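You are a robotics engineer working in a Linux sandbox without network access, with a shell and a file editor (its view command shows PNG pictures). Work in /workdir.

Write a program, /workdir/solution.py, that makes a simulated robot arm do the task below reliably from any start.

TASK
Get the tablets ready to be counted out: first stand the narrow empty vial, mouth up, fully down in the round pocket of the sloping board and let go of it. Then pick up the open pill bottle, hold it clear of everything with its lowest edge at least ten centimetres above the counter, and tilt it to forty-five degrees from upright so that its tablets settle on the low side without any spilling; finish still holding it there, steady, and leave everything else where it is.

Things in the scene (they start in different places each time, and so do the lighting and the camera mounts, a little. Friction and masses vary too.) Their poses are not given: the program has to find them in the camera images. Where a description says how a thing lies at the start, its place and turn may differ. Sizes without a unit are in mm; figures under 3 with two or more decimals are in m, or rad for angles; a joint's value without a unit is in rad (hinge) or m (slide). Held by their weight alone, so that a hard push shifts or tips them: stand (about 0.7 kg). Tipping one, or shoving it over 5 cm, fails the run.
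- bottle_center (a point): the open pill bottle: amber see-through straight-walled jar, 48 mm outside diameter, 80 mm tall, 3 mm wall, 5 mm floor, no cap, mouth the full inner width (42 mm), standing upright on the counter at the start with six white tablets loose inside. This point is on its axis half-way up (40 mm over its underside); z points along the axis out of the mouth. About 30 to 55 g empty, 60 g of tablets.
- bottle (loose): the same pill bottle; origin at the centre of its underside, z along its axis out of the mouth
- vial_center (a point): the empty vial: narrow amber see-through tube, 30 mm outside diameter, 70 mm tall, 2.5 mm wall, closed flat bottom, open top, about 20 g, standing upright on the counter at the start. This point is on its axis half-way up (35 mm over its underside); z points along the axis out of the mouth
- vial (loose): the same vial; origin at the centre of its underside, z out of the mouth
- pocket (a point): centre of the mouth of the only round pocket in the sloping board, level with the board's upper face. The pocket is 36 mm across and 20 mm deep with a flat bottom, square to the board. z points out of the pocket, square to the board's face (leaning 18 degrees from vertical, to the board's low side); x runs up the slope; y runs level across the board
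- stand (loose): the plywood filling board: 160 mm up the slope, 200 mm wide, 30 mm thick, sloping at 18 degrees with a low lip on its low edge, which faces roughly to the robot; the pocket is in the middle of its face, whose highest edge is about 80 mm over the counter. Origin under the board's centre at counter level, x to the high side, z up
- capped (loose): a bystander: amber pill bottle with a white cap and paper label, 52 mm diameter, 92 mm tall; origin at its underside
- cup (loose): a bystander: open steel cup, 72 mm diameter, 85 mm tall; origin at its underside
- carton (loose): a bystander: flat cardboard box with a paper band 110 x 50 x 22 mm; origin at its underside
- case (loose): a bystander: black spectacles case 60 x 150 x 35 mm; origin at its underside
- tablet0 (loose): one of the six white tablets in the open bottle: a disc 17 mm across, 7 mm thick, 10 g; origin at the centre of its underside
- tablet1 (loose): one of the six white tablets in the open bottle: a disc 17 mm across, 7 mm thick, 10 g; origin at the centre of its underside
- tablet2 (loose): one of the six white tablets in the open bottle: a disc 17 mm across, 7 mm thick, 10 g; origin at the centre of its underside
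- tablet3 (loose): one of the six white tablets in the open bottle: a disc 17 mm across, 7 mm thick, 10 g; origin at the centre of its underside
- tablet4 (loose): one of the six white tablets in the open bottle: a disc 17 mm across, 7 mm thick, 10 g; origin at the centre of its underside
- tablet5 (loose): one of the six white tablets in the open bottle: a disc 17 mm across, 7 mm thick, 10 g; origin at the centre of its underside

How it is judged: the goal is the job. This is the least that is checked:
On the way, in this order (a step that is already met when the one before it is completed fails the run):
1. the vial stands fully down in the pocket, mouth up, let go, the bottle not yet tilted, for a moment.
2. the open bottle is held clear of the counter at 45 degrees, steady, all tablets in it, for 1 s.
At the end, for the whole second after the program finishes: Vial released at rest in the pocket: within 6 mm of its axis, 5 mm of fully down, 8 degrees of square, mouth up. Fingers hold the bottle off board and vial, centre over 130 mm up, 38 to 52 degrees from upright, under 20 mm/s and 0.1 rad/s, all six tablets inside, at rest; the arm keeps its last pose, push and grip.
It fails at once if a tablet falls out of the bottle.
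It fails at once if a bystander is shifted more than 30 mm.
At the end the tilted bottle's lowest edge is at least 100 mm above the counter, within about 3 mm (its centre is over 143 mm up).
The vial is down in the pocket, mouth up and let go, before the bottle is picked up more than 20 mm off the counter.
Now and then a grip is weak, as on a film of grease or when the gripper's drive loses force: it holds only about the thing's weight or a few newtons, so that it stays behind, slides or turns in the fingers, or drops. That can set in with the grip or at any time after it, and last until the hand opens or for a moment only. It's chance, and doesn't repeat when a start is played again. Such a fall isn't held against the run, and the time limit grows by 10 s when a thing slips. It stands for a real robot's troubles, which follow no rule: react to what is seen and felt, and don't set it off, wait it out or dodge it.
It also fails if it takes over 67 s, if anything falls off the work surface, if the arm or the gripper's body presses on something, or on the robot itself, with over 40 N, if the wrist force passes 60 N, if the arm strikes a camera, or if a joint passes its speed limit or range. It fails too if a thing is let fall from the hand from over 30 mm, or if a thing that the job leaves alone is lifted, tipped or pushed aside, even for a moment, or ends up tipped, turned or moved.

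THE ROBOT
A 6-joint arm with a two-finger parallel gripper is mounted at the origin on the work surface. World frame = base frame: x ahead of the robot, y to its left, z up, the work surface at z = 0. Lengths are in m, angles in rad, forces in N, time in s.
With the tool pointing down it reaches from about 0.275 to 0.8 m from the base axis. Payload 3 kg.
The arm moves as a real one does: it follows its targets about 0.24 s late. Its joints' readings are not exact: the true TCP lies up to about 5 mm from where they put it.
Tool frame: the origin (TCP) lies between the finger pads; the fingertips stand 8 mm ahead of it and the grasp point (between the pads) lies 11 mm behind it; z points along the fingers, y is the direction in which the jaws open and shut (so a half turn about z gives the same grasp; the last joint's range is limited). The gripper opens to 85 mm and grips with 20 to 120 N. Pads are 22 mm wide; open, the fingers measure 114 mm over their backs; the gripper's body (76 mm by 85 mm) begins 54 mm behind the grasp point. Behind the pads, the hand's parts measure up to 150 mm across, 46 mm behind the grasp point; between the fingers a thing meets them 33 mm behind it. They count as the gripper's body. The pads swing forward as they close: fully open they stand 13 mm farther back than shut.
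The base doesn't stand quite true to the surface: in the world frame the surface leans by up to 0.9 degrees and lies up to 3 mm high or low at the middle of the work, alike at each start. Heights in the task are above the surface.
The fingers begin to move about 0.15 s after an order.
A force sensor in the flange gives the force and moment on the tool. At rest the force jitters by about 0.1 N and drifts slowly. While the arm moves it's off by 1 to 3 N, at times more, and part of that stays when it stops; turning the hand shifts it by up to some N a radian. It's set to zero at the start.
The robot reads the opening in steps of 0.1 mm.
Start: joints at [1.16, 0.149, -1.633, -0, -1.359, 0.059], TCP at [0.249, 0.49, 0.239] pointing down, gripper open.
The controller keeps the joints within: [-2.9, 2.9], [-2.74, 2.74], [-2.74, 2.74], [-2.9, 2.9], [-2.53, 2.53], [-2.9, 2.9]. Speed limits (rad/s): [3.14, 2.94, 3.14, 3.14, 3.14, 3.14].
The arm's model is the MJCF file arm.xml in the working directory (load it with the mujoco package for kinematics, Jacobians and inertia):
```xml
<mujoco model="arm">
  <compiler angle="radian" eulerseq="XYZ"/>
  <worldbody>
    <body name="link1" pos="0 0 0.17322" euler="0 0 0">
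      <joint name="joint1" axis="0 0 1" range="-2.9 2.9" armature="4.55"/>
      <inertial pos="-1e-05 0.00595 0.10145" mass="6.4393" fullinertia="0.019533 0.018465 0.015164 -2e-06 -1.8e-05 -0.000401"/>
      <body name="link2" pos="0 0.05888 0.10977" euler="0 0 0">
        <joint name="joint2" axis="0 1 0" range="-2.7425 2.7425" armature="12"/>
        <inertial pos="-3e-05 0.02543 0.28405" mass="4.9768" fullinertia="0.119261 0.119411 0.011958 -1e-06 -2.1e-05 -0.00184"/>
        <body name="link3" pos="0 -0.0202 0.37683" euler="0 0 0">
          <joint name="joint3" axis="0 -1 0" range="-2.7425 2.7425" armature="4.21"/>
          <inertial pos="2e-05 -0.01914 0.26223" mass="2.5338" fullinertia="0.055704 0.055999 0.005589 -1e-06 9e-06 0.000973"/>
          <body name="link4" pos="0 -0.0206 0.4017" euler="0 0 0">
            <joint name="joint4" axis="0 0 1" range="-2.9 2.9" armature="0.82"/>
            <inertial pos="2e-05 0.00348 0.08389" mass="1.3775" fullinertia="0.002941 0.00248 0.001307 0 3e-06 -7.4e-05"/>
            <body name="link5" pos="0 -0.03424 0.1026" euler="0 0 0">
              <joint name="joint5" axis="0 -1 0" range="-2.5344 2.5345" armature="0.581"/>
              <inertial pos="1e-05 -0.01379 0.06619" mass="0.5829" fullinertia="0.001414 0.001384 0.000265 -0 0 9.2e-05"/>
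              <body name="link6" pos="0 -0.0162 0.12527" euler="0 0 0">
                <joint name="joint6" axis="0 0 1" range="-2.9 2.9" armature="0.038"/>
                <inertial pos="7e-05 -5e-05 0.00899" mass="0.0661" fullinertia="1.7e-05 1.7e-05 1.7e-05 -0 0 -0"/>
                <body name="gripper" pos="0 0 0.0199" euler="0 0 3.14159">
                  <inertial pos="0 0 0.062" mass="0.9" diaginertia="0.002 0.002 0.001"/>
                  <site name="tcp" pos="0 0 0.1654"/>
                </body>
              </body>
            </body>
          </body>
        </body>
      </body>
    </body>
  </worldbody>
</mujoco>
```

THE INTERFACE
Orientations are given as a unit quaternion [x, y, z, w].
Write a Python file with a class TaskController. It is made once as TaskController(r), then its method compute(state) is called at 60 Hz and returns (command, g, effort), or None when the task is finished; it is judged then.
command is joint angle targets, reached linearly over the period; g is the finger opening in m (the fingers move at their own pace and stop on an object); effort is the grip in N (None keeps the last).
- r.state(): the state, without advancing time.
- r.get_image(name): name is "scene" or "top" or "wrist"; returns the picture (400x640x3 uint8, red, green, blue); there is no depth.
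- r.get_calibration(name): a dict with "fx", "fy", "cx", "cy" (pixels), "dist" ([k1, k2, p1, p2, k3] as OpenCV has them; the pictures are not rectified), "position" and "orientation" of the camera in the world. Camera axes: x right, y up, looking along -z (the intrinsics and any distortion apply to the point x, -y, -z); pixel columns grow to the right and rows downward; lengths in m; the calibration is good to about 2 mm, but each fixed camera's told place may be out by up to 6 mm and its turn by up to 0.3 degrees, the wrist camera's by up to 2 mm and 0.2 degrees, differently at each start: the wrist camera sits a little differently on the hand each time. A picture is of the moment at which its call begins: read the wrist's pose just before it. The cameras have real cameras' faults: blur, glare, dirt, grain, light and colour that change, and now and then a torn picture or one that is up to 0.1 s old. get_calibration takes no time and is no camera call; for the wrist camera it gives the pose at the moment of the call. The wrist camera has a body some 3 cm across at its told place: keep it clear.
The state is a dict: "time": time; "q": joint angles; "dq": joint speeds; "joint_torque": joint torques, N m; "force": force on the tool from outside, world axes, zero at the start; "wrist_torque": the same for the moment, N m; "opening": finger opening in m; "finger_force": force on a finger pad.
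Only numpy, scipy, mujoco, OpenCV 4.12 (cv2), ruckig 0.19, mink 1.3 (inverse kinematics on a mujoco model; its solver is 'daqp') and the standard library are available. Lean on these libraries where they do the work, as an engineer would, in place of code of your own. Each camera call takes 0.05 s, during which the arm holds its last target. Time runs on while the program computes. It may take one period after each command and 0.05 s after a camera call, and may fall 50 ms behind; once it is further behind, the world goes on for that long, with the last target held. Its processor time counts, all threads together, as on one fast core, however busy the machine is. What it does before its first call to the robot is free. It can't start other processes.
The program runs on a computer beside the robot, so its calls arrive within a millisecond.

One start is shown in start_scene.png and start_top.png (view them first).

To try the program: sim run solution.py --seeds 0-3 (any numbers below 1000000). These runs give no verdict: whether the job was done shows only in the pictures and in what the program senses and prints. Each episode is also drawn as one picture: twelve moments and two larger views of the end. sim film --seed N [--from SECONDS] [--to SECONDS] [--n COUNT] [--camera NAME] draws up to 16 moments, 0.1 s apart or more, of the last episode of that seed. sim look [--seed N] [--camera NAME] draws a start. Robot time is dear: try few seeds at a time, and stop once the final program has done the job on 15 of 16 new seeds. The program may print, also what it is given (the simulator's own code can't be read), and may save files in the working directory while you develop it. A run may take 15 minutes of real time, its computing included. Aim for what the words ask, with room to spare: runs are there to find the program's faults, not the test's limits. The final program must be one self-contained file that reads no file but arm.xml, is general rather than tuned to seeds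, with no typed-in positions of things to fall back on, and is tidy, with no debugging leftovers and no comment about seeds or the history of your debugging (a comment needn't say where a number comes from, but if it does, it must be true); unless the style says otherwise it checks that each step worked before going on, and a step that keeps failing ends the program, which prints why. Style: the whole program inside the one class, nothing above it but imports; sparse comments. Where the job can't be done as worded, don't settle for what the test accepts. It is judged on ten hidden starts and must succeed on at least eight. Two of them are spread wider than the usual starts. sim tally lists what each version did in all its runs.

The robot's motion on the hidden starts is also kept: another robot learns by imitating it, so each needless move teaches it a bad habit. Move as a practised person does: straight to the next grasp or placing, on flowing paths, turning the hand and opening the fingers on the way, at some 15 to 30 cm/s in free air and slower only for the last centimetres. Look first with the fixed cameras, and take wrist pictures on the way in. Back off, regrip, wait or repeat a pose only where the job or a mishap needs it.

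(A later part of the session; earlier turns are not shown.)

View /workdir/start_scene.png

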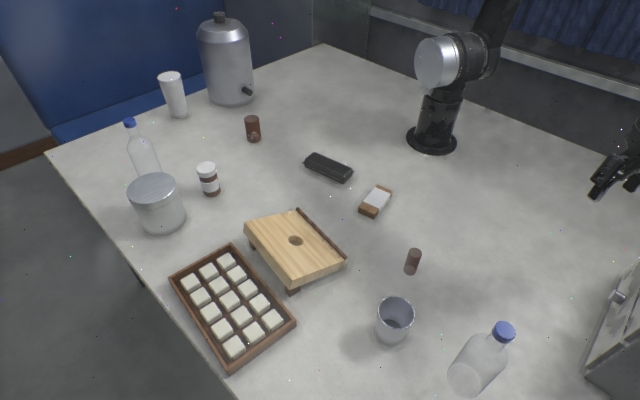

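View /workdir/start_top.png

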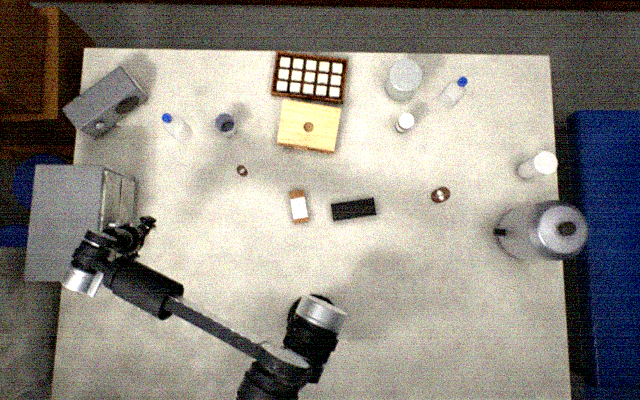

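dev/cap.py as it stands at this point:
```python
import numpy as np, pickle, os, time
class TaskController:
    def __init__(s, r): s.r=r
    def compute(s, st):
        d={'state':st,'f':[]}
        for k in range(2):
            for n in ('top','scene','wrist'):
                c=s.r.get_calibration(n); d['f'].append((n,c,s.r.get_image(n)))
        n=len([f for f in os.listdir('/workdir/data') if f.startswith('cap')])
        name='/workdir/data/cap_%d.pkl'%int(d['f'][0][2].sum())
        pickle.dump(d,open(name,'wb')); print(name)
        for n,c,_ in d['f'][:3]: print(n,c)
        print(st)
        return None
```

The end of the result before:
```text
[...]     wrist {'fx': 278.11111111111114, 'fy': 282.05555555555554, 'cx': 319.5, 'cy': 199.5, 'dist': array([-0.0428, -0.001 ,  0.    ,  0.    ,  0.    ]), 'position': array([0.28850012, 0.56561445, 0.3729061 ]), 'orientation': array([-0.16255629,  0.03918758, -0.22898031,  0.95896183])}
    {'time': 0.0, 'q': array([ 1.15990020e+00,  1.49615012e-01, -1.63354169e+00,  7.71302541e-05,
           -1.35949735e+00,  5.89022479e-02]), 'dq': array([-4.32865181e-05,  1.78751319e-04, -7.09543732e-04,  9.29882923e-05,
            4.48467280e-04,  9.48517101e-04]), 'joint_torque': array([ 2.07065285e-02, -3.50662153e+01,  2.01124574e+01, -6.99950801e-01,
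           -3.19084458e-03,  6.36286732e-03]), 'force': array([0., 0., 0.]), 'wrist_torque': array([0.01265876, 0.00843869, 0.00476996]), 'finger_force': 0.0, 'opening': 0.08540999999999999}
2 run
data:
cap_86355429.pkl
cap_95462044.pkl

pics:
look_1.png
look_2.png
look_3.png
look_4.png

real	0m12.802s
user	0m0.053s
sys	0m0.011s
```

```bash
cd /workdir; sed -i '/for n,c,_ in/d;/print(st)/d' dev/cap.py; sim run dev/cap.py --seeds 2-23 > dev/cap.log; cat > dev/ren.py <<'E'
import re,os
t=open('/workdir/dev/cap.log').read()
for s,n in re.findall(r'seed (\d+):.*?(/workdir/data/cap_\d+.pkl)',t,re.S): os.rename(n,'/workdir/data/s%s.pkl'%s)
E
python dev/ren.py; mv data/cap_95462044.pkl data/s0.pkl; mv data/cap_86355429.pkl data/s1.pkl
cat > dev/mont.py <<'E'
import pickle,cv2,numpy as np
for nm,i,crop in (('top',0,(slice(30,290),slice(140,540))),('scene',1,(slice(70,400),slice(100,600)))):
  for h in range(2):
    ims=[pickle.load(open('/workdir/data/s%d.pkl'%s,'rb'))['f'][i][2][crop] for s in range(12*h,12*h+12)]
    m=np.vstack([np.hstack(ims[4*r:4*r+4]) for r in range(3)])
    cv2.imwrite('/workdir/pics/m_%s%d.png'%(nm,h),m[...,::-1])
E
python dev/mont.py
```

View /workdir/pics/m_top0.png

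View /workdir/pics/m_scene0.png

View /workdir/pics/m_top1.png

View /workdir/pics/m_scene1.png

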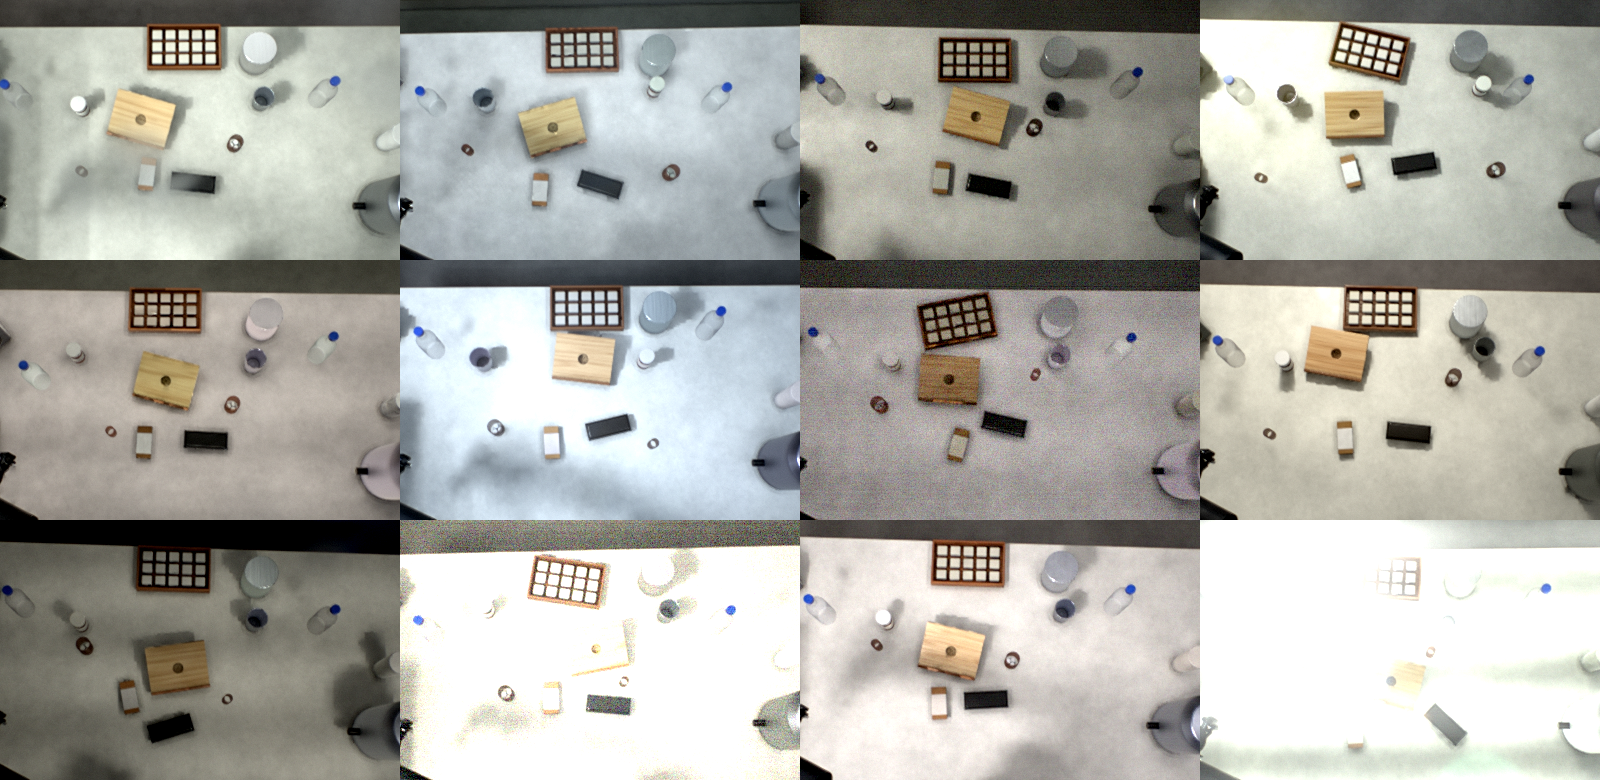

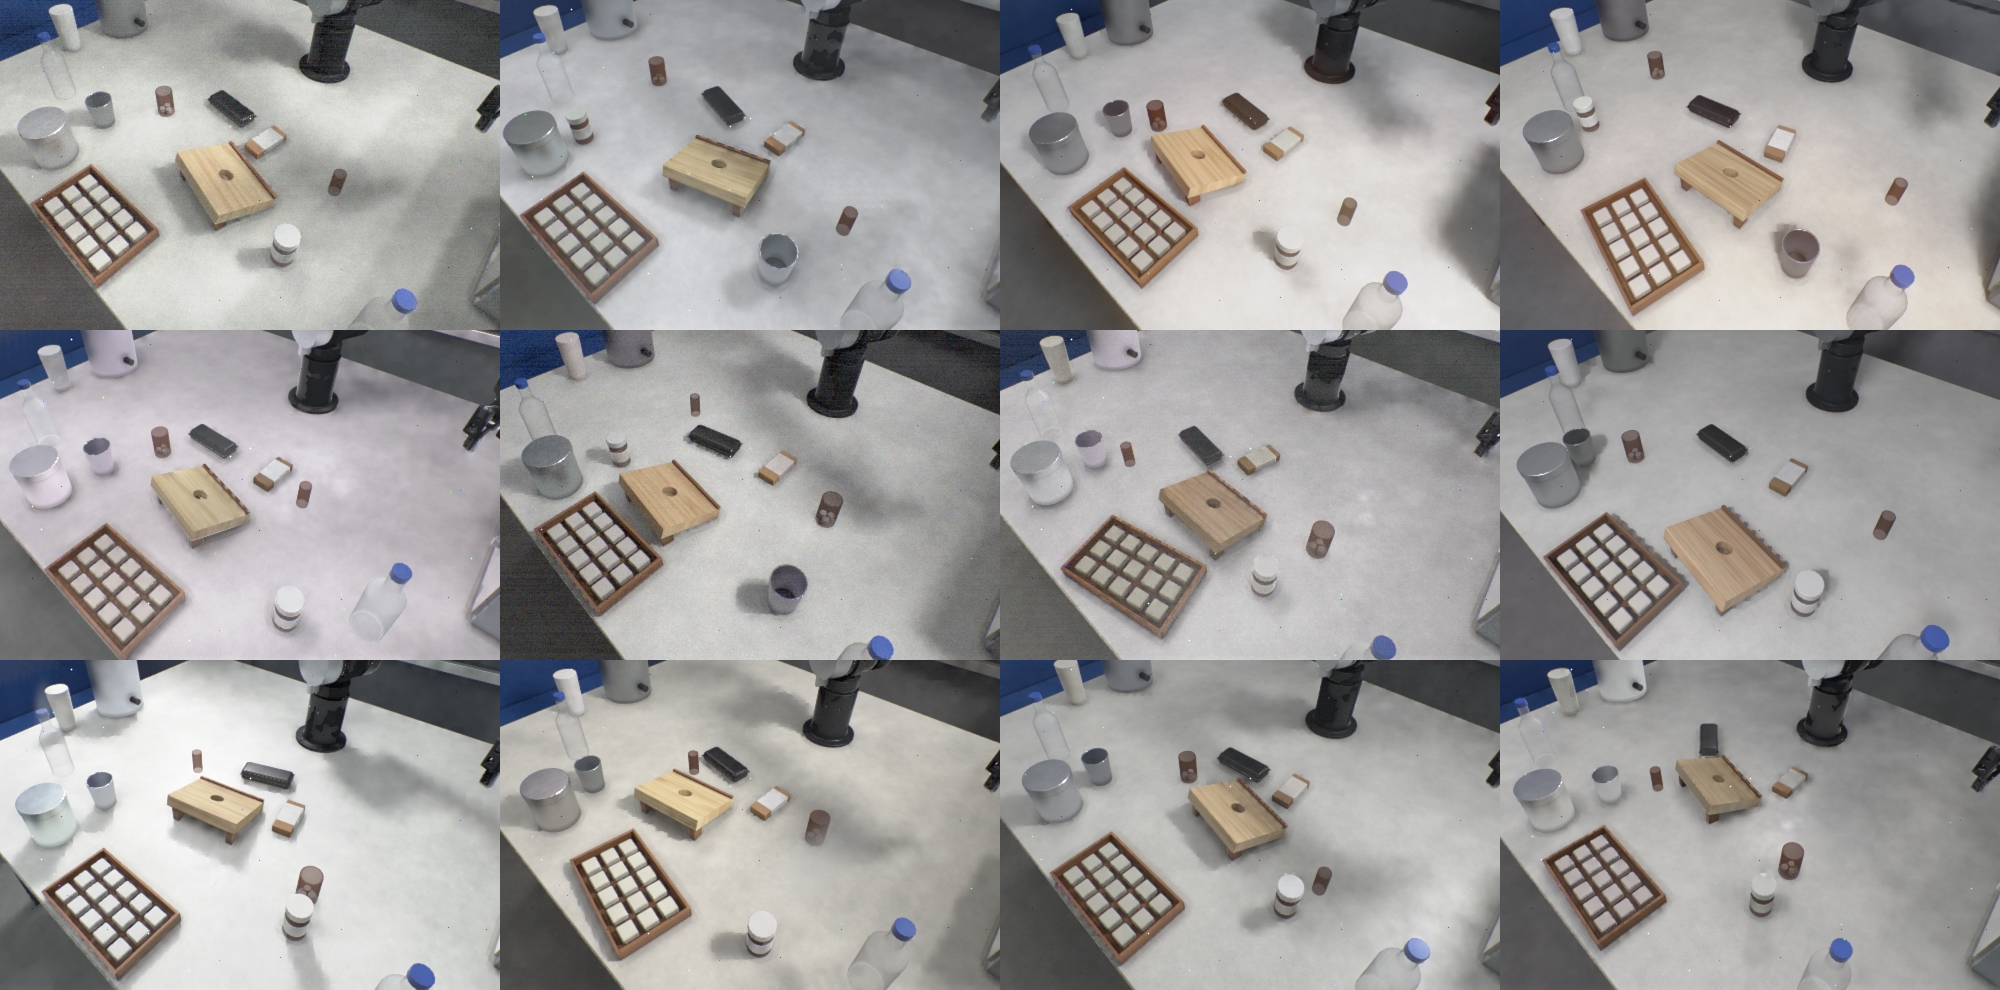

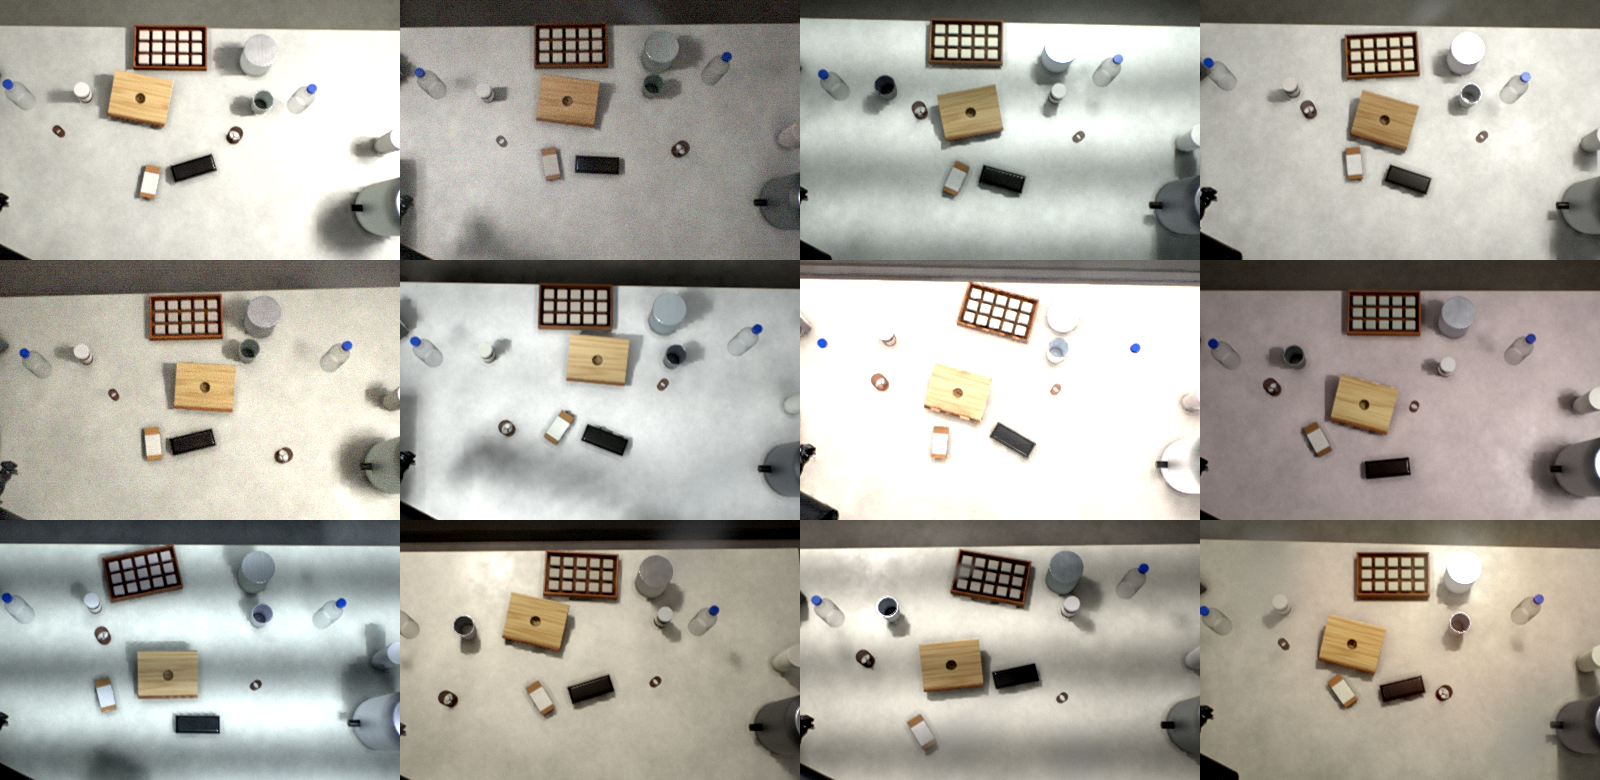

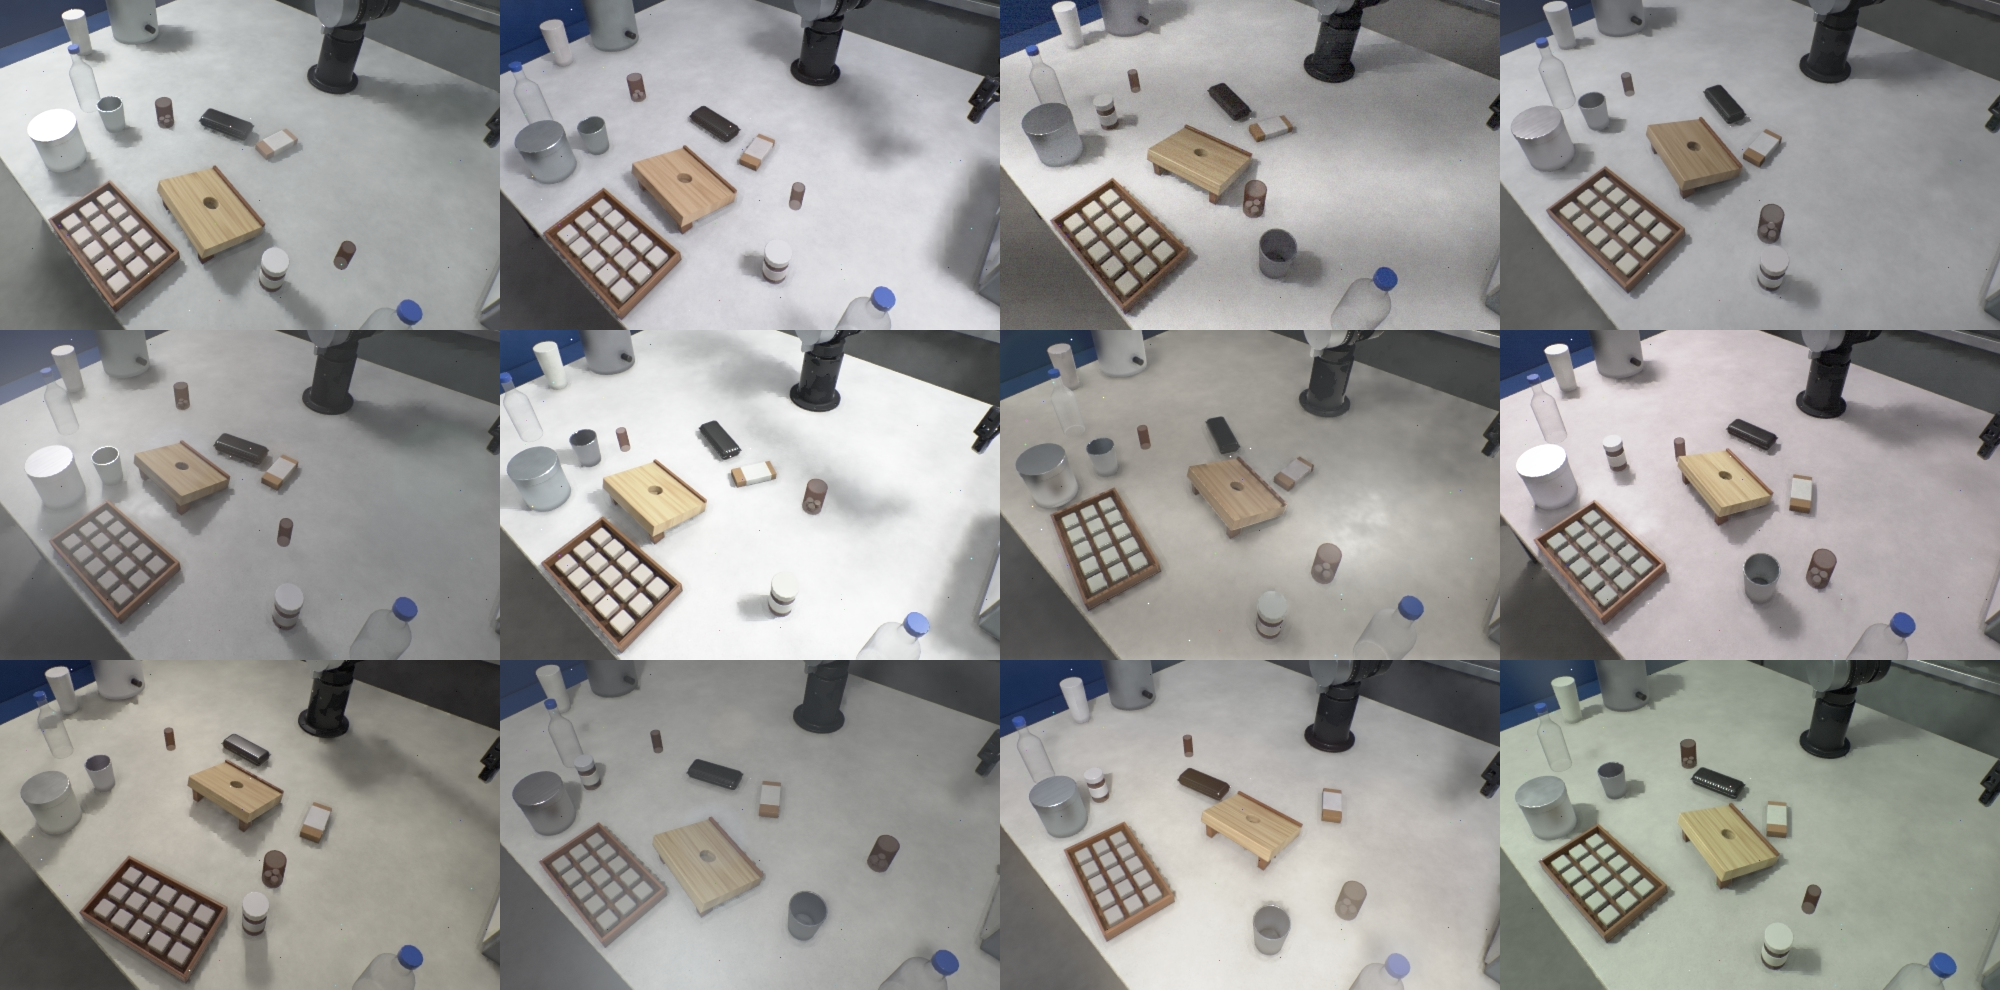

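```bash
cd /workdir; cat > dev/z.py <<'E'
import pickle,cv2,numpy as np,mujoco
from scipy.spatial.transform import Rotation as Ro
L=lambda s:pickle.load(open('/workdir/data/s%d.pkl'%s,'rb'))
a=L(1)['f'][1][2][170:320,240:480]; b=L(15)['f'][1][2][100:250,180:420]; c=L(8)['f'][1][2][200:350,240:480]; d=L(14)['f'][2][2][150:300,400:640]
m=np.vstack([np.hstack([a,b]),np.hstack([c,d])])
cv2.imwrite('pics/z.png',cv2.resize(m,None,fx=4,fy=4,interpolation=cv2.INTER_CUBIC)[...,::-1])
ims=[L(s)['f'][2][2] for s in range(24)]
m=np.vstack([np.hstack(ims[6*r:6*r+6]) for r in range(4)]); cv2.imwrite('pics/m_w.png',cv2.resize(m,None,fx=.5,fy=.5,interpolation=cv2.INTER_AREA)[...,::-1])
M=mujoco.MjModel.from_xml_path('arm.xml');D=mujoco.MjData(M)
np.set_printoptions(precision=5,suppress=True)
for s in range(4):
    d=L(s);D.qpos[:]=d['state']['q'];mujoco.mj_forward(M,D)
    R=D.site_xmat[0].reshape(3,3);p=D.site_xpos[0];c=d['f'][2][1]
    print(p,R.T@(c['position']-p),(R.T@Ro.from_quat(c['orientation']).as_matrix()).ravel())
print(R)
E
python dev/z.py
```

View /workdir/pics/z.png

View /workdir/pics/m_w.png

```text
[0.24886 0.49021 0.23875] [ 0.08504  0.00121 -0.13425] [ 0.0009   0.94443  0.32872  1.      -0.00108  0.00036  0.0007   0.32872
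 -0.94443]
[0.24886 0.49021 0.23875] [ 0.08504  0.00121 -0.13425] [ 0.00091  0.94443  0.32871  1.      -0.00109  0.00036  0.0007   0.32871
 -0.94443]
[0.24885 0.49021 0.23875] [ 0.08504  0.00121 -0.13425] [ 0.00091  0.94443  0.32871  1.      -0.00109  0.00036  0.0007   0.32871
 -0.94443]
[0.24886 0.49021 0.23875] [ 0.08504  0.00121 -0.13425] [ 0.00091  0.94443  0.32872  1.      -0.00109  0.00036  0.0007   0.32872
 -0.94443]
[[ 0.45272  0.89165 -0.00049]
 [ 0.89165 -0.45272 -0.00094]
 [-0.00106 -0.00002 -1.     ]]
```

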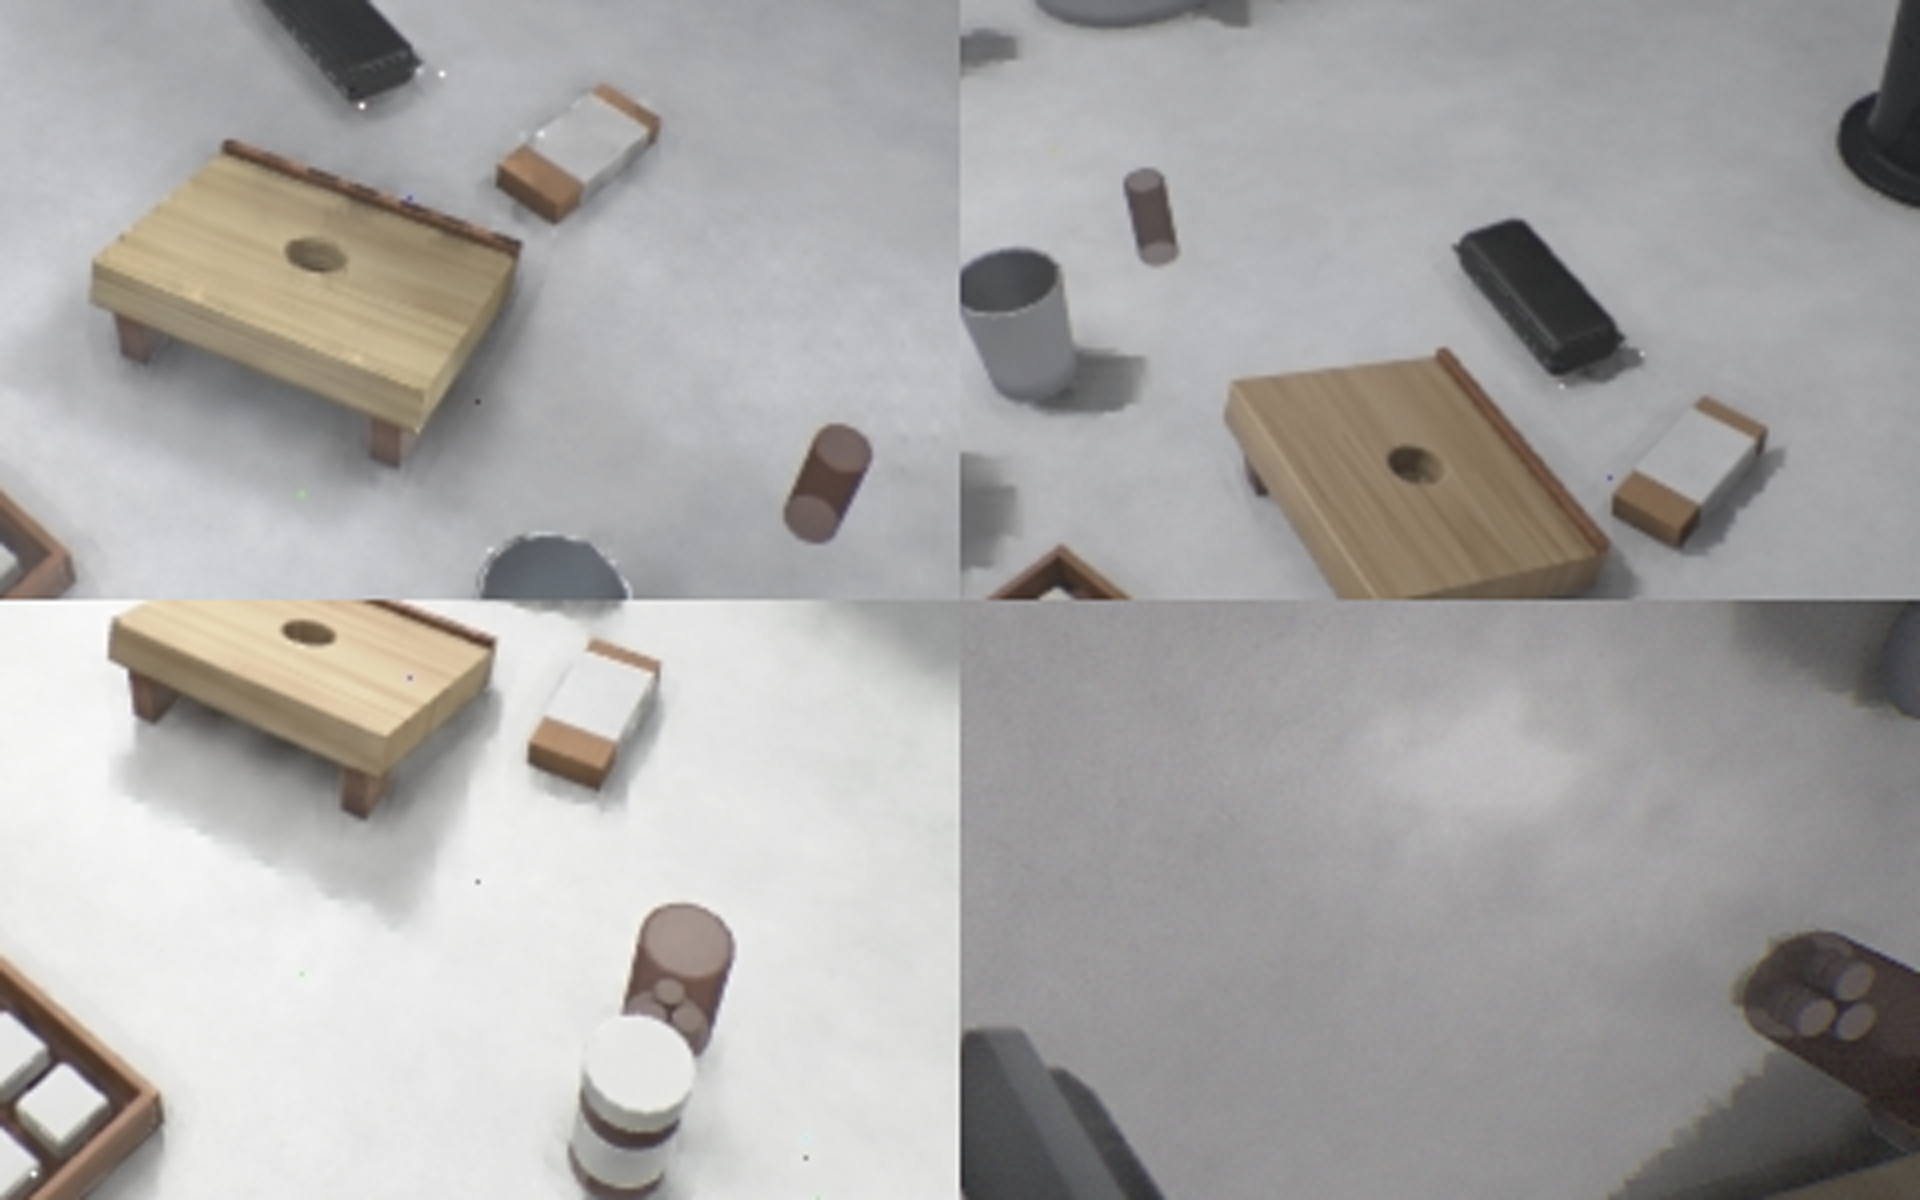

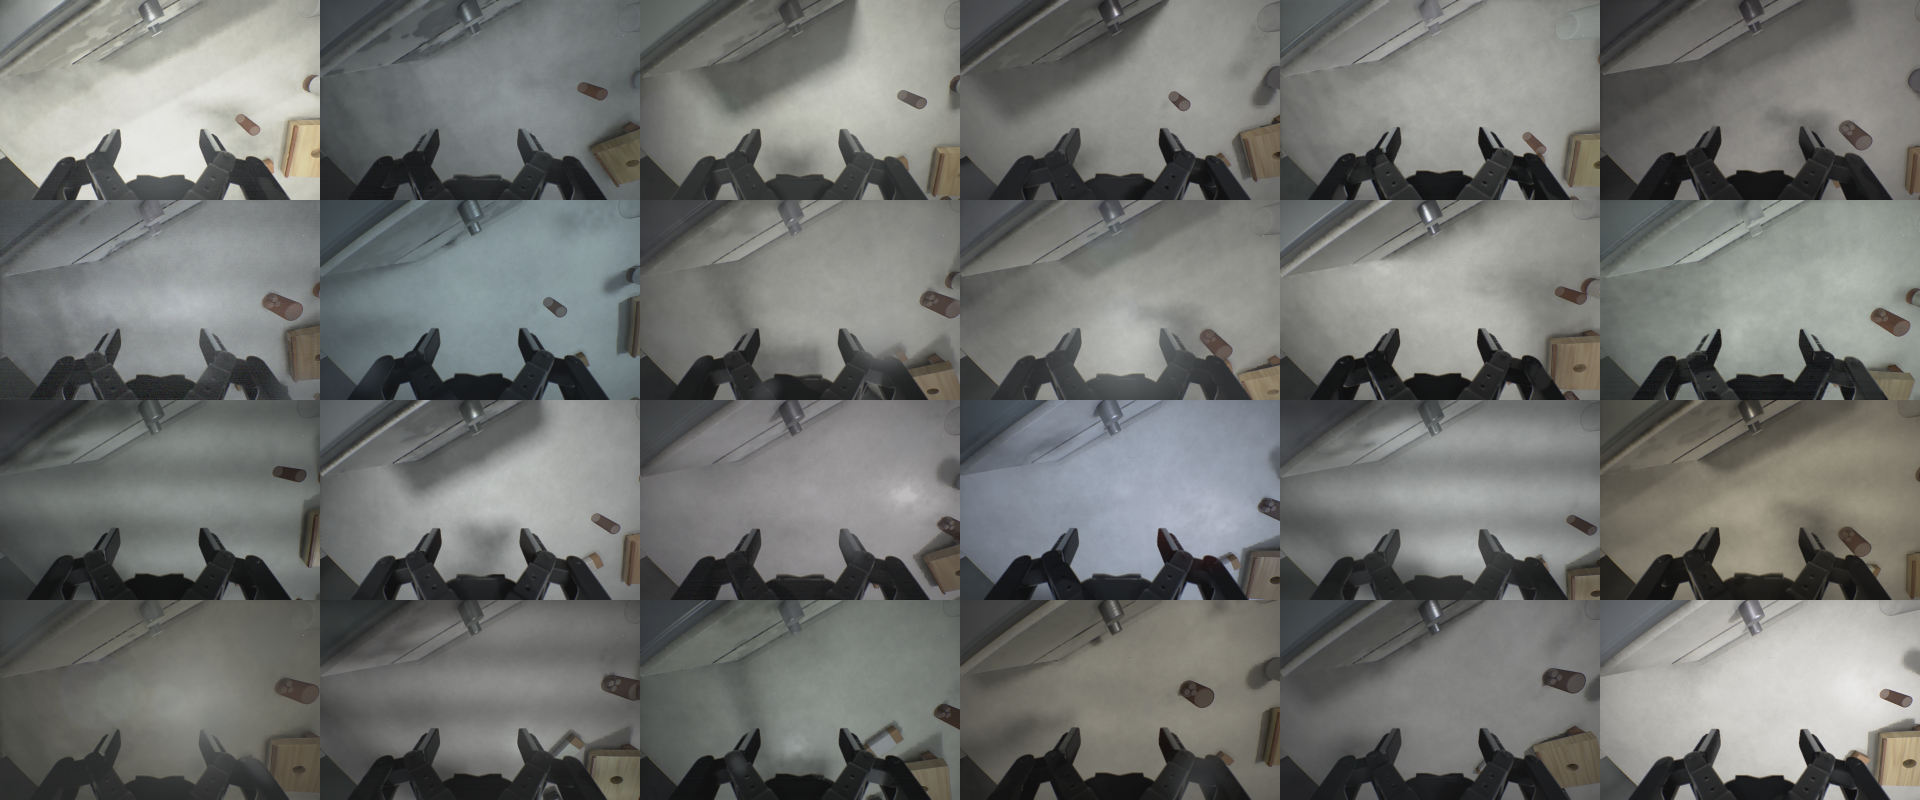

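```bash
cd /workdir; cat > dev/per.py <<'E'
from types import SimpleNamespace
import cv2, numpy as np
from scipy.spatial.transform import Rotation
class P:
    UP = np.array([0.0, 0.0, 1.0])
    VIAL = (0.015, 0.070); BOTTLE = (0.024, 0.080); CUP = (0.036, 0.085); CAPPED = (0.026, 0.092)
    SLOPE = np.radians(18); BOARD = (0.080, 0.100, 0.030); POCKET_R = 0.018; POCKET_H = 0.0553

    def make_view(self, cal, img, blur=0.8):
        light = cv2.log(cv2.GaussianBlur(img.astype(np.float32), (0, 0), blur) + 12.0)
        maps = cv2.transform(light, np.array([[-0.2, -0.4, -0.4], [0.7, 0.3, -1.0]], np.float32))
        rot = Rotation.from_quat(cal["orientation"]).as_matrix() * [1, -1, -1]
        return SimpleNamespace(cal=cal, pos=np.array(cal["position"]), rot=rot, maps=maps, img=img)

    @staticmethod
    def project(view, pts):
        c = (pts - view.pos) @ view.rot
        z = np.maximum(c[..., 2], 1e-3)
        x, y = np.clip(c[..., 0] / z, -1.5, 1.5), np.clip(c[..., 1] / z, -1.2, 1.2)
        k1, k2, p1, p2, k3 = view.cal["dist"]
        r2 = x * x + y * y
        k = 1 + r2 * (k1 + r2 * (k2 + np.minimum(r2, 1.2) * k3))
        u = x * k + 2 * p1 * x * y + p2 * (r2 + 2 * x * x)
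        v = y * k + 2 * p2 * x * y + p1 * (r2 + 2 * y * y)
        return np.stack([u * view.cal["fx"] + view.cal["cx"], v * view.cal["fy"] + view.cal["cy"]], -1)

    @staticmethod
    def sample(maps, px):
        flat = px.astype(np.float32).reshape(-1, px.shape[-2], 2)
        out = cv2.remap(maps, flat, None, cv2.INTER_LINEAR, borderMode=cv2.BORDER_REPLICATE)
        return out.reshape(px.shape[:-1] + maps.shape[2:])

    @staticmethod
    def unit(v):
        return v / (np.sqrt((v * v).sum(-1, keepdims=True)) + 1e-12)

    def outline(self, eye, base, axis, size, n=8):
        """Points round the silhouette of cylinders seen from eye."""
        radius, height = size
        rel = eye - base
        along = (rel * axis).sum(-1, keepdims=True)
        side = rel - along * axis
        u = self.unit(side)
        v = np.cross(axis, u)
        limb = np.arccos(np.minimum(radius / ((side * u).sum(-1, keepdims=True) + 1e-9), 0.95))
        s = (np.arange(n) + 0.5) / n
        top = np.where(along > height, limb + s * 2 * (np.pi - limb), limb * (1 - 2 * s))
        bottom = np.where(along > 0, limb * (2 * s - 1), -limb - s * 2 * (np.pi - limb))
        turn = np.concatenate([top, -limb + 0 * s, bottom, limb + 0 * s], -1)[..., None]
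        rise = height * np.concatenate([1 + 0 * s, 1 - s, 0 * s, s])[:, None]
        ring = np.cos(turn) * u[..., None, :] + np.sin(turn) * v[..., None, :]
        return base[..., None, :] + radius * ring + rise * axis[..., None, :]

    def normals(self, px):
        t = self.unit(np.roll(px, -1, -2) - np.roll(px, 1, -2))
        n = t[..., ::-1] * [1, -1]
        out = (n * (px - px.mean(-2, keepdims=True))).sum((-1, -2), keepdims=True)
        return n * np.sign(out)

    def contrast(self, view, pts, reach):
        px = self.project(view, pts)
        n = self.normals(px) * reach
        return self.sample(view.maps, px - n) - self.sample(view.maps, px + n)

    def board_frame(self, yaw):
        return Rotation.from_euler("ZY", [yaw, -self.SLOPE]).as_matrix()

    def board_outline(self, eye, centre, frame, n=10):
        a, b, t = self.BOARD
        box = np.array([[x, y, z] for x in (-a, a) for y in (-b, b) for z in (0, -t)])
        pts = centre + box @ frame.T
        flat = (pts - eye)[:, :2] / (eye - pts)[:, 2:]
        hull = pts[cv2.convexHull(flat.astype(np.float32), returnPoints=False)[:, 0]]
        out=[]
        for p, q in zip(hull, np.roll(hull, -1, 0)):
            m = n if np.linalg.norm(q - p) > 0.1 else 2
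            out.append(p + np.outer((np.arange(m) + 0.5) / m, q - p))
        return np.vstack(out)

    def ring(self, centre, frame, radius, n=24):
        a = np.arange(n) * 2 * np.pi / n
        return centre + radius * (np.outer(np.cos(a), frame[:, 0]) + np.outer(np.sin(a), frame[:, 1]))

    @staticmethod
    def grid(lo, hi, step, z):
        x, y = np.meshgrid(np.arange(lo[0], hi[0], step), np.arange(lo[1], hi[1], step), indexing="ij")
        return np.stack([x, y, np.full_like(x, z)], -1)

    def find_board(self, views):
        cells = self.grid((0.22, -0.45), (0.82, 0.45), 0.006, self.POCKET_H)
        wood = 0
        for view, w in zip(views, (1, .5)):
            warm = self.sample(view.maps, self.project(view, cells))[..., 1]
            wood = wood + w*np.clip((warm - np.median(warm)) / 0.2, 0, 1)
        wood = cv2.blur(wood, (23, 19))
        centre = cells.reshape(-1, 3)[wood.argmax()]
        shifts = self.grid((-0.048, -0.048), (0.049, 0.049), 0.008, 0).reshape(-1, 3)
        best = (-9,)
        for yaw in np.arctan2(centre[1], centre[0]) + np.radians(np.arange(-66, 67, 6)):
            frame = self.board_frame(yaw)
            score = 0
            for view in views:
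                edge = self.contrast(view, self.board_outline(view.pos, centre, frame, 6) + shifts[:, None], 3)
                score = score + np.tanh(edge[..., 1] / 0.25).mean(-1)
            if score.max() > best[0]:
                best = (score.max(), centre + shifts[score.argmax()], yaw)
        return best

    def amber_score(self, views, bases, size, axis=None):
        total = []
        for view in views:
            c = self.contrast(view, self.outline(view.pos, bases, self.UP, size, 6), 1.5)
            total.append(np.tanh((c[..., 0] + c[...,1]) / 0.25).mean(-1))
        return np.array(total)

    def candidates(self, views):
        cells = self.grid((0.22, -0.52), (0.80, 0.52), 0.004, 0.0)
        keep = 0
        for view in views:
            maps = self.sample(view.maps, self.project(view, cells + 0.05 * self.UP))
            m = maps.sum(-1)
            odd = cv2.morphologyEx(m, cv2.MORPH_TOPHAT, np.ones((25, 25), np.uint8))
            keep = keep + cv2.blur(odd,(3,3))
        return cells[keep > np.quantile(keep, .88)]
E
cat > dev/t1.py <<'E'
import pickle,time,sys; sys.path.insert(0,'dev')
from per import *
np.set_printoptions(precision=3,suppress=True,linewidth=200)
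p=P()
for s in range(24):
    f=pickle.load(open('data/s%d.pkl'%s,'rb'))['f']
    t=time.process_time()
    V=[p.make_view(f[i][1],(f[i][2].astype(np.float32)+f[i+3][2])/2) for i in (1,0)]
    b=p.find_board(V); t1=time.process_time()-t
    c=p.candidates(V)
    out=''
    for size in (p.VIAL,p.BOTTLE):
        sc=p.amber_score(V,c,size); tot=sc[0]+.6*sc[1]; out+='\n      '
        for k in range(3):
            i=tot.argmax(); out+=' | %s %s'%(c[i,:2],sc[:,i]); tot[np.linalg.norm(c-c[i],axis=1)<.04]=-9
    print(s,'%.2f'%b[0],b[1],'%.0f'%np.degrees(b[2]),'t %.2f %.2f'%(t1,time.process_time()-t),out)
E
OMP_NUM_THREADS=1 python dev/t1.py
```

```text
0 1.17 [0.584 0.098 0.055] -15 t 0.09 0.32 
       | [0.796 0.068] [0.573 0.848] | [0.424 0.296] [0.631 0.735] | [ 0.508 -0.2  ] [0.629 0.509]
       | [ 0.508 -0.216] [0.953 0.936] | [ 0.656 -0.304] [0.418 0.732] | [ 0.38  -0.124] [0.313 0.783]
1 1.45 [0.57  0.07  0.055] 14 t 0.08 0.23 
       | [0.5  0.36] [0.635 0.759] | [ 0.428 -0.308] [0.753 0.283] | [0.8   0.088] [0.341 0.855]
       | [ 0.412 -0.324] [0.778 0.809] | [0.408 0.112] [0.353 0.653] | [ 0.404 -0.04 ] [0.412 0.496]
2 1.55 [ 0.61  -0.012  0.055] -13 t 0.11 0.26 
       | [0.5  0.34] [0.889 0.849] | [0.764 0.112] [0.56  0.838] | [0.448 0.096] [0.426 0.864]
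       | [ 0.572 -0.212] [0.883 0.937] | [ 0.652 -0.268] [0.553 0.71 ] | [ 0.392 -0.012] [0.39  0.676]
3 1.46 [0.592 0.088 0.055] 1 t 0.08 0.22 
       | [0.372 0.396] [0.935 0.978] | [0.792 0.168] [0.576 0.716] | [ 0.744 -0.024] [0.606 0.638]
       | [ 0.412 -0.392] [0.816 0.935] | [0.668 0.324] [0.304 0.879] | [0.444 0.104] [0.337 0.646]
4 1.56 [0.588 0.038 0.055] -15 t 0.11 0.23 
       | [0.416 0.216] [0.945 0.973] | [0.8  0.16] [0.436 0.915] | [0.428 0.1  ] [0.372 0.921]
       | [ 0.516 -0.192] [0.968 0.976] | [0.428 0.108] [0.395 0.686] | [ 0.4   -0.156] [0.324 0.758]
5 1.53 [ 0.658 -0.048  0.055] -4 t 0.08 0.22 
       | [ 0.368 -0.276] [0.905 0.832] | [0.8   0.064] [0.547 0.7  ] | [0.416 0.236] [0.498 0.635]
       | [0.424 0.248] [0.966 0.869] | [0.648 0.308] [0.424 0.533] | [0.424 0.068] [0.397 0.565]
6 1.53 [0.6   0.076 0.055] -0 t 0.08 0.21 
       | [ 0.628 -0.224] [0.923 0.971] | [0.748 0.16 ] [0.468 0.838] | [ 0.48 -0.06] [0.45  0.821]
       | [0.512 0.304] [0.958 0.997] | [0.428 0.028] [0.381 0.746] | [ 0.468 -0.064] [0.374 0.656]
7 1.42 [0.676 0.146 0.055] -6 t 0.09 0.27 
       | [0.396 0.36 ] [0.923 0.845] | [0.792 0.116] [0.573 0.76 ] | [0.44  0.108] [0.395 0.856]
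       | [ 0.604 -0.252] [0.948 0.989] | [ 0.716 -0.36 ] [0.303 0.754] | [0.44  0.116] [0.364 0.606]
8 1.56 [ 0.496 -0.026  0.055] 7 t 0.10 0.23 
       | [ 0.4 -0.2] [0.83  0.855] | [0.8   0.112] [0.524 0.879] | [ 0.58  -0.104] [0.678 0.505]
       | [0.568 0.288] [0.762 0.998] | [ 0.676 -0.308] [0.319 0.865] | [0.44 0.14] [0.343 0.754]
9 0.82 [ 0.566 -0.08   0.055] 9 t 0.07 0.21 
       | [ 0.452 -0.172] [0.949 0.624] | [0.412 0.212] [0.549 0.686] | [0.78 0.14] [0.494 0.778]
       | [0.424 0.224] [0.687 0.821] | [ 0.684 -0.324] [0.434 0.63 ] | [ 0.404 -0.076] [0.432 0.392]
10 1.39 [0.528 0.07  0.055] -10 t 0.09 0.28 
       | [0.548 0.324] [0.964 0.97 ] | [0.796 0.136] [0.573 0.879] | [0.4   0.096] [0.355 0.902]
       | [ 0.508 -0.14 ] [0.961 0.866] | [ 0.676 -0.312] [0.404 0.728] | [0.4   0.108] [0.378 0.702]
11 0.76 [ 0.444 -0.052  0.055] -16 t 0.08 0.26 
       | [ 0.556 -0.188] [0.97  0.552] | [ 0.492 -0.152] [0.58  0.331] | [ 0.356 -0.2  ] [0.577 0.287]
       | [ 0.34 -0.2 ] [0.841 0.284] | [0.524 0.244] [0.986 0.   ] | [ 0.488 -0.14 ] [0.471 0.326]
12 1.63 [0.67  0.11  0.055] -9 t 0.07 0.18 
       | [0.556 0.38 ] [0.968 0.966] | [0.8   0.124] [0.53 0.92] | [0.676 0.108] [0.391 0.96 ]
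       | [ 0.548 -0.216] [0.954 0.965] | [ 0.664 -0.316] [0.355 0.831] | [ 0.464 -0.116] [0.337 0.643]
13 1.56 [0.652 0.02  0.055] -5 t 0.09 0.26 
       | [0.516 0.244] [0.916 0.686] | [0.8   0.128] [0.564 0.782] | [ 0.476 -0.34 ] [0.528 0.726]
       | [ 0.484 -0.356] [0.967 0.961] | [ 0.696 -0.264] [0.411 0.812] | [ 0.44  -0.028] [0.318 0.732]
14 1.50 [0.6   0.004 0.055] 11 t 0.09 0.23 
       | [ 0.528 -0.36 ] [0.85  0.948] | [0.8   0.148] [0.562 0.828] | [0.424 0.044] [0.383 0.864]
       | [0.604 0.176] [0.97  0.953] | [0.672 0.28 ] [0.541 0.649] | [0.796 0.148] [0.376 0.717]
15 1.59 [ 0.576 -0.02   0.055] -13 t 0.09 0.34 
       | [ 0.532 -0.352] [0.854 0.971] | [0.764 0.116] [0.58 0.79] | [ 0.416 -0.036] [0.584 0.576]
       | [0.616 0.24 ] [0.956 0.972] | [0.772 0.116] [0.38  0.741] | [ 0.676 -0.316] [0.42  0.649]
16 1.17 [ 0.578 -0.096  0.055] -7 t 0.07 0.19 
       | [0.564 0.216] [0.778 0.88 ] | [ 0.34  -0.332] [0.565 0.572] | [0.784 0.084] [0.448 0.693]
       | [ 0.336 -0.352] [0.519 0.967] | [0.792 0.084] [0.321 0.732] | [ 0.36 -0.32] [ 0.788 -0.199]
17 1.38 [ 0.658 -0.058  0.055] -6 t 0.08 0.24 
       | [ 0.584 -0.284] [0.9   0.457] | [0.8  0.14] [0.46 0.78] | [0.404 0.22 ] [0.471 0.677]
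       | [0.412 0.232] [0.769 0.56 ] | [ 0.672 -0.324] [0.505 0.844] | [ 0.42  -0.052] [0.402 0.597]
18 1.23 [0.522 0.07  0.055] -12 t 0.12 0.26 
       | [ 0.548 -0.264] [0.816 0.958] | [0.792 0.064] [0.512 0.932] | [0.772 0.008] [0.547 0.646]
       | [0.56  0.336] [0.916 0.993] | [ 0.4  -0.08] [0.43  0.584] | [0.8   0.056] [0.364 0.527]
19 1.52 [0.512 0.026 0.055] -16 t 0.09 0.45 
       | [ 0.516 -0.144] [0.726 0.949] | [0.32 0.02] [0.616 0.788] | [0.796 0.08 ] [0.542 0.873]
       | [0.576 0.336] [0.914 0.973] | [ 0.668 -0.212] [0.725 0.607] | [0.8   0.084] [0.399 0.848]
20 1.50 [ 0.46  -0.004  0.055] -1 t 0.09 0.20 
       | [ 0.428 -0.3  ] [0.926 0.978] | [0.756 0.2  ] [0.688 0.869] | [0.8   0.208] [0.435 0.923]
       | [0.6  0.22] [0.99  0.992] | [0.772 0.204] [0.458 0.651] | [ 0.304 -0.152] [0.312 0.736]
21 1.32 [0.668 0.11  0.055] -13 t 0.09 0.23 
       | [ 0.464 -0.288] [0.905 0.991] | [0.408 0.384] [0.446 0.694] | [0.624 0.204] [0.345 0.833]
       | [0.408 0.396] [0.955 0.515] | [ 0.46 -0.12] [0.281 0.745] | [ 0.42  -0.028] [0.271 0.749]
22 1.43 [0.494 0.082 0.055] 4 t 0.07 0.18 
       | [ 0.388 -0.28 ] [0.872 0.959] | [0.776 0.076] [0.612 0.717] | [ 0.752 -0.024] [0.623 0.612]
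       | [0.528 0.376] [0.817 0.835] | [0.78  0.068] [0.42  0.577] | [0.676 0.276] [0.351 0.687]
23 1.55 [0.554 0.08  0.055] -17 t 0.06 0.24 
       | [0.556 0.308] [0.704 0.885] | [ 0.4   -0.228] [0.603 0.631] | [0.756 0.056] [0.501 0.667]
       | [ 0.396 -0.24 ] [0.928 0.947] | [ 0.64  -0.292] [0.443 0.627] | [0.424 0.132] [0.495 0.478]
```

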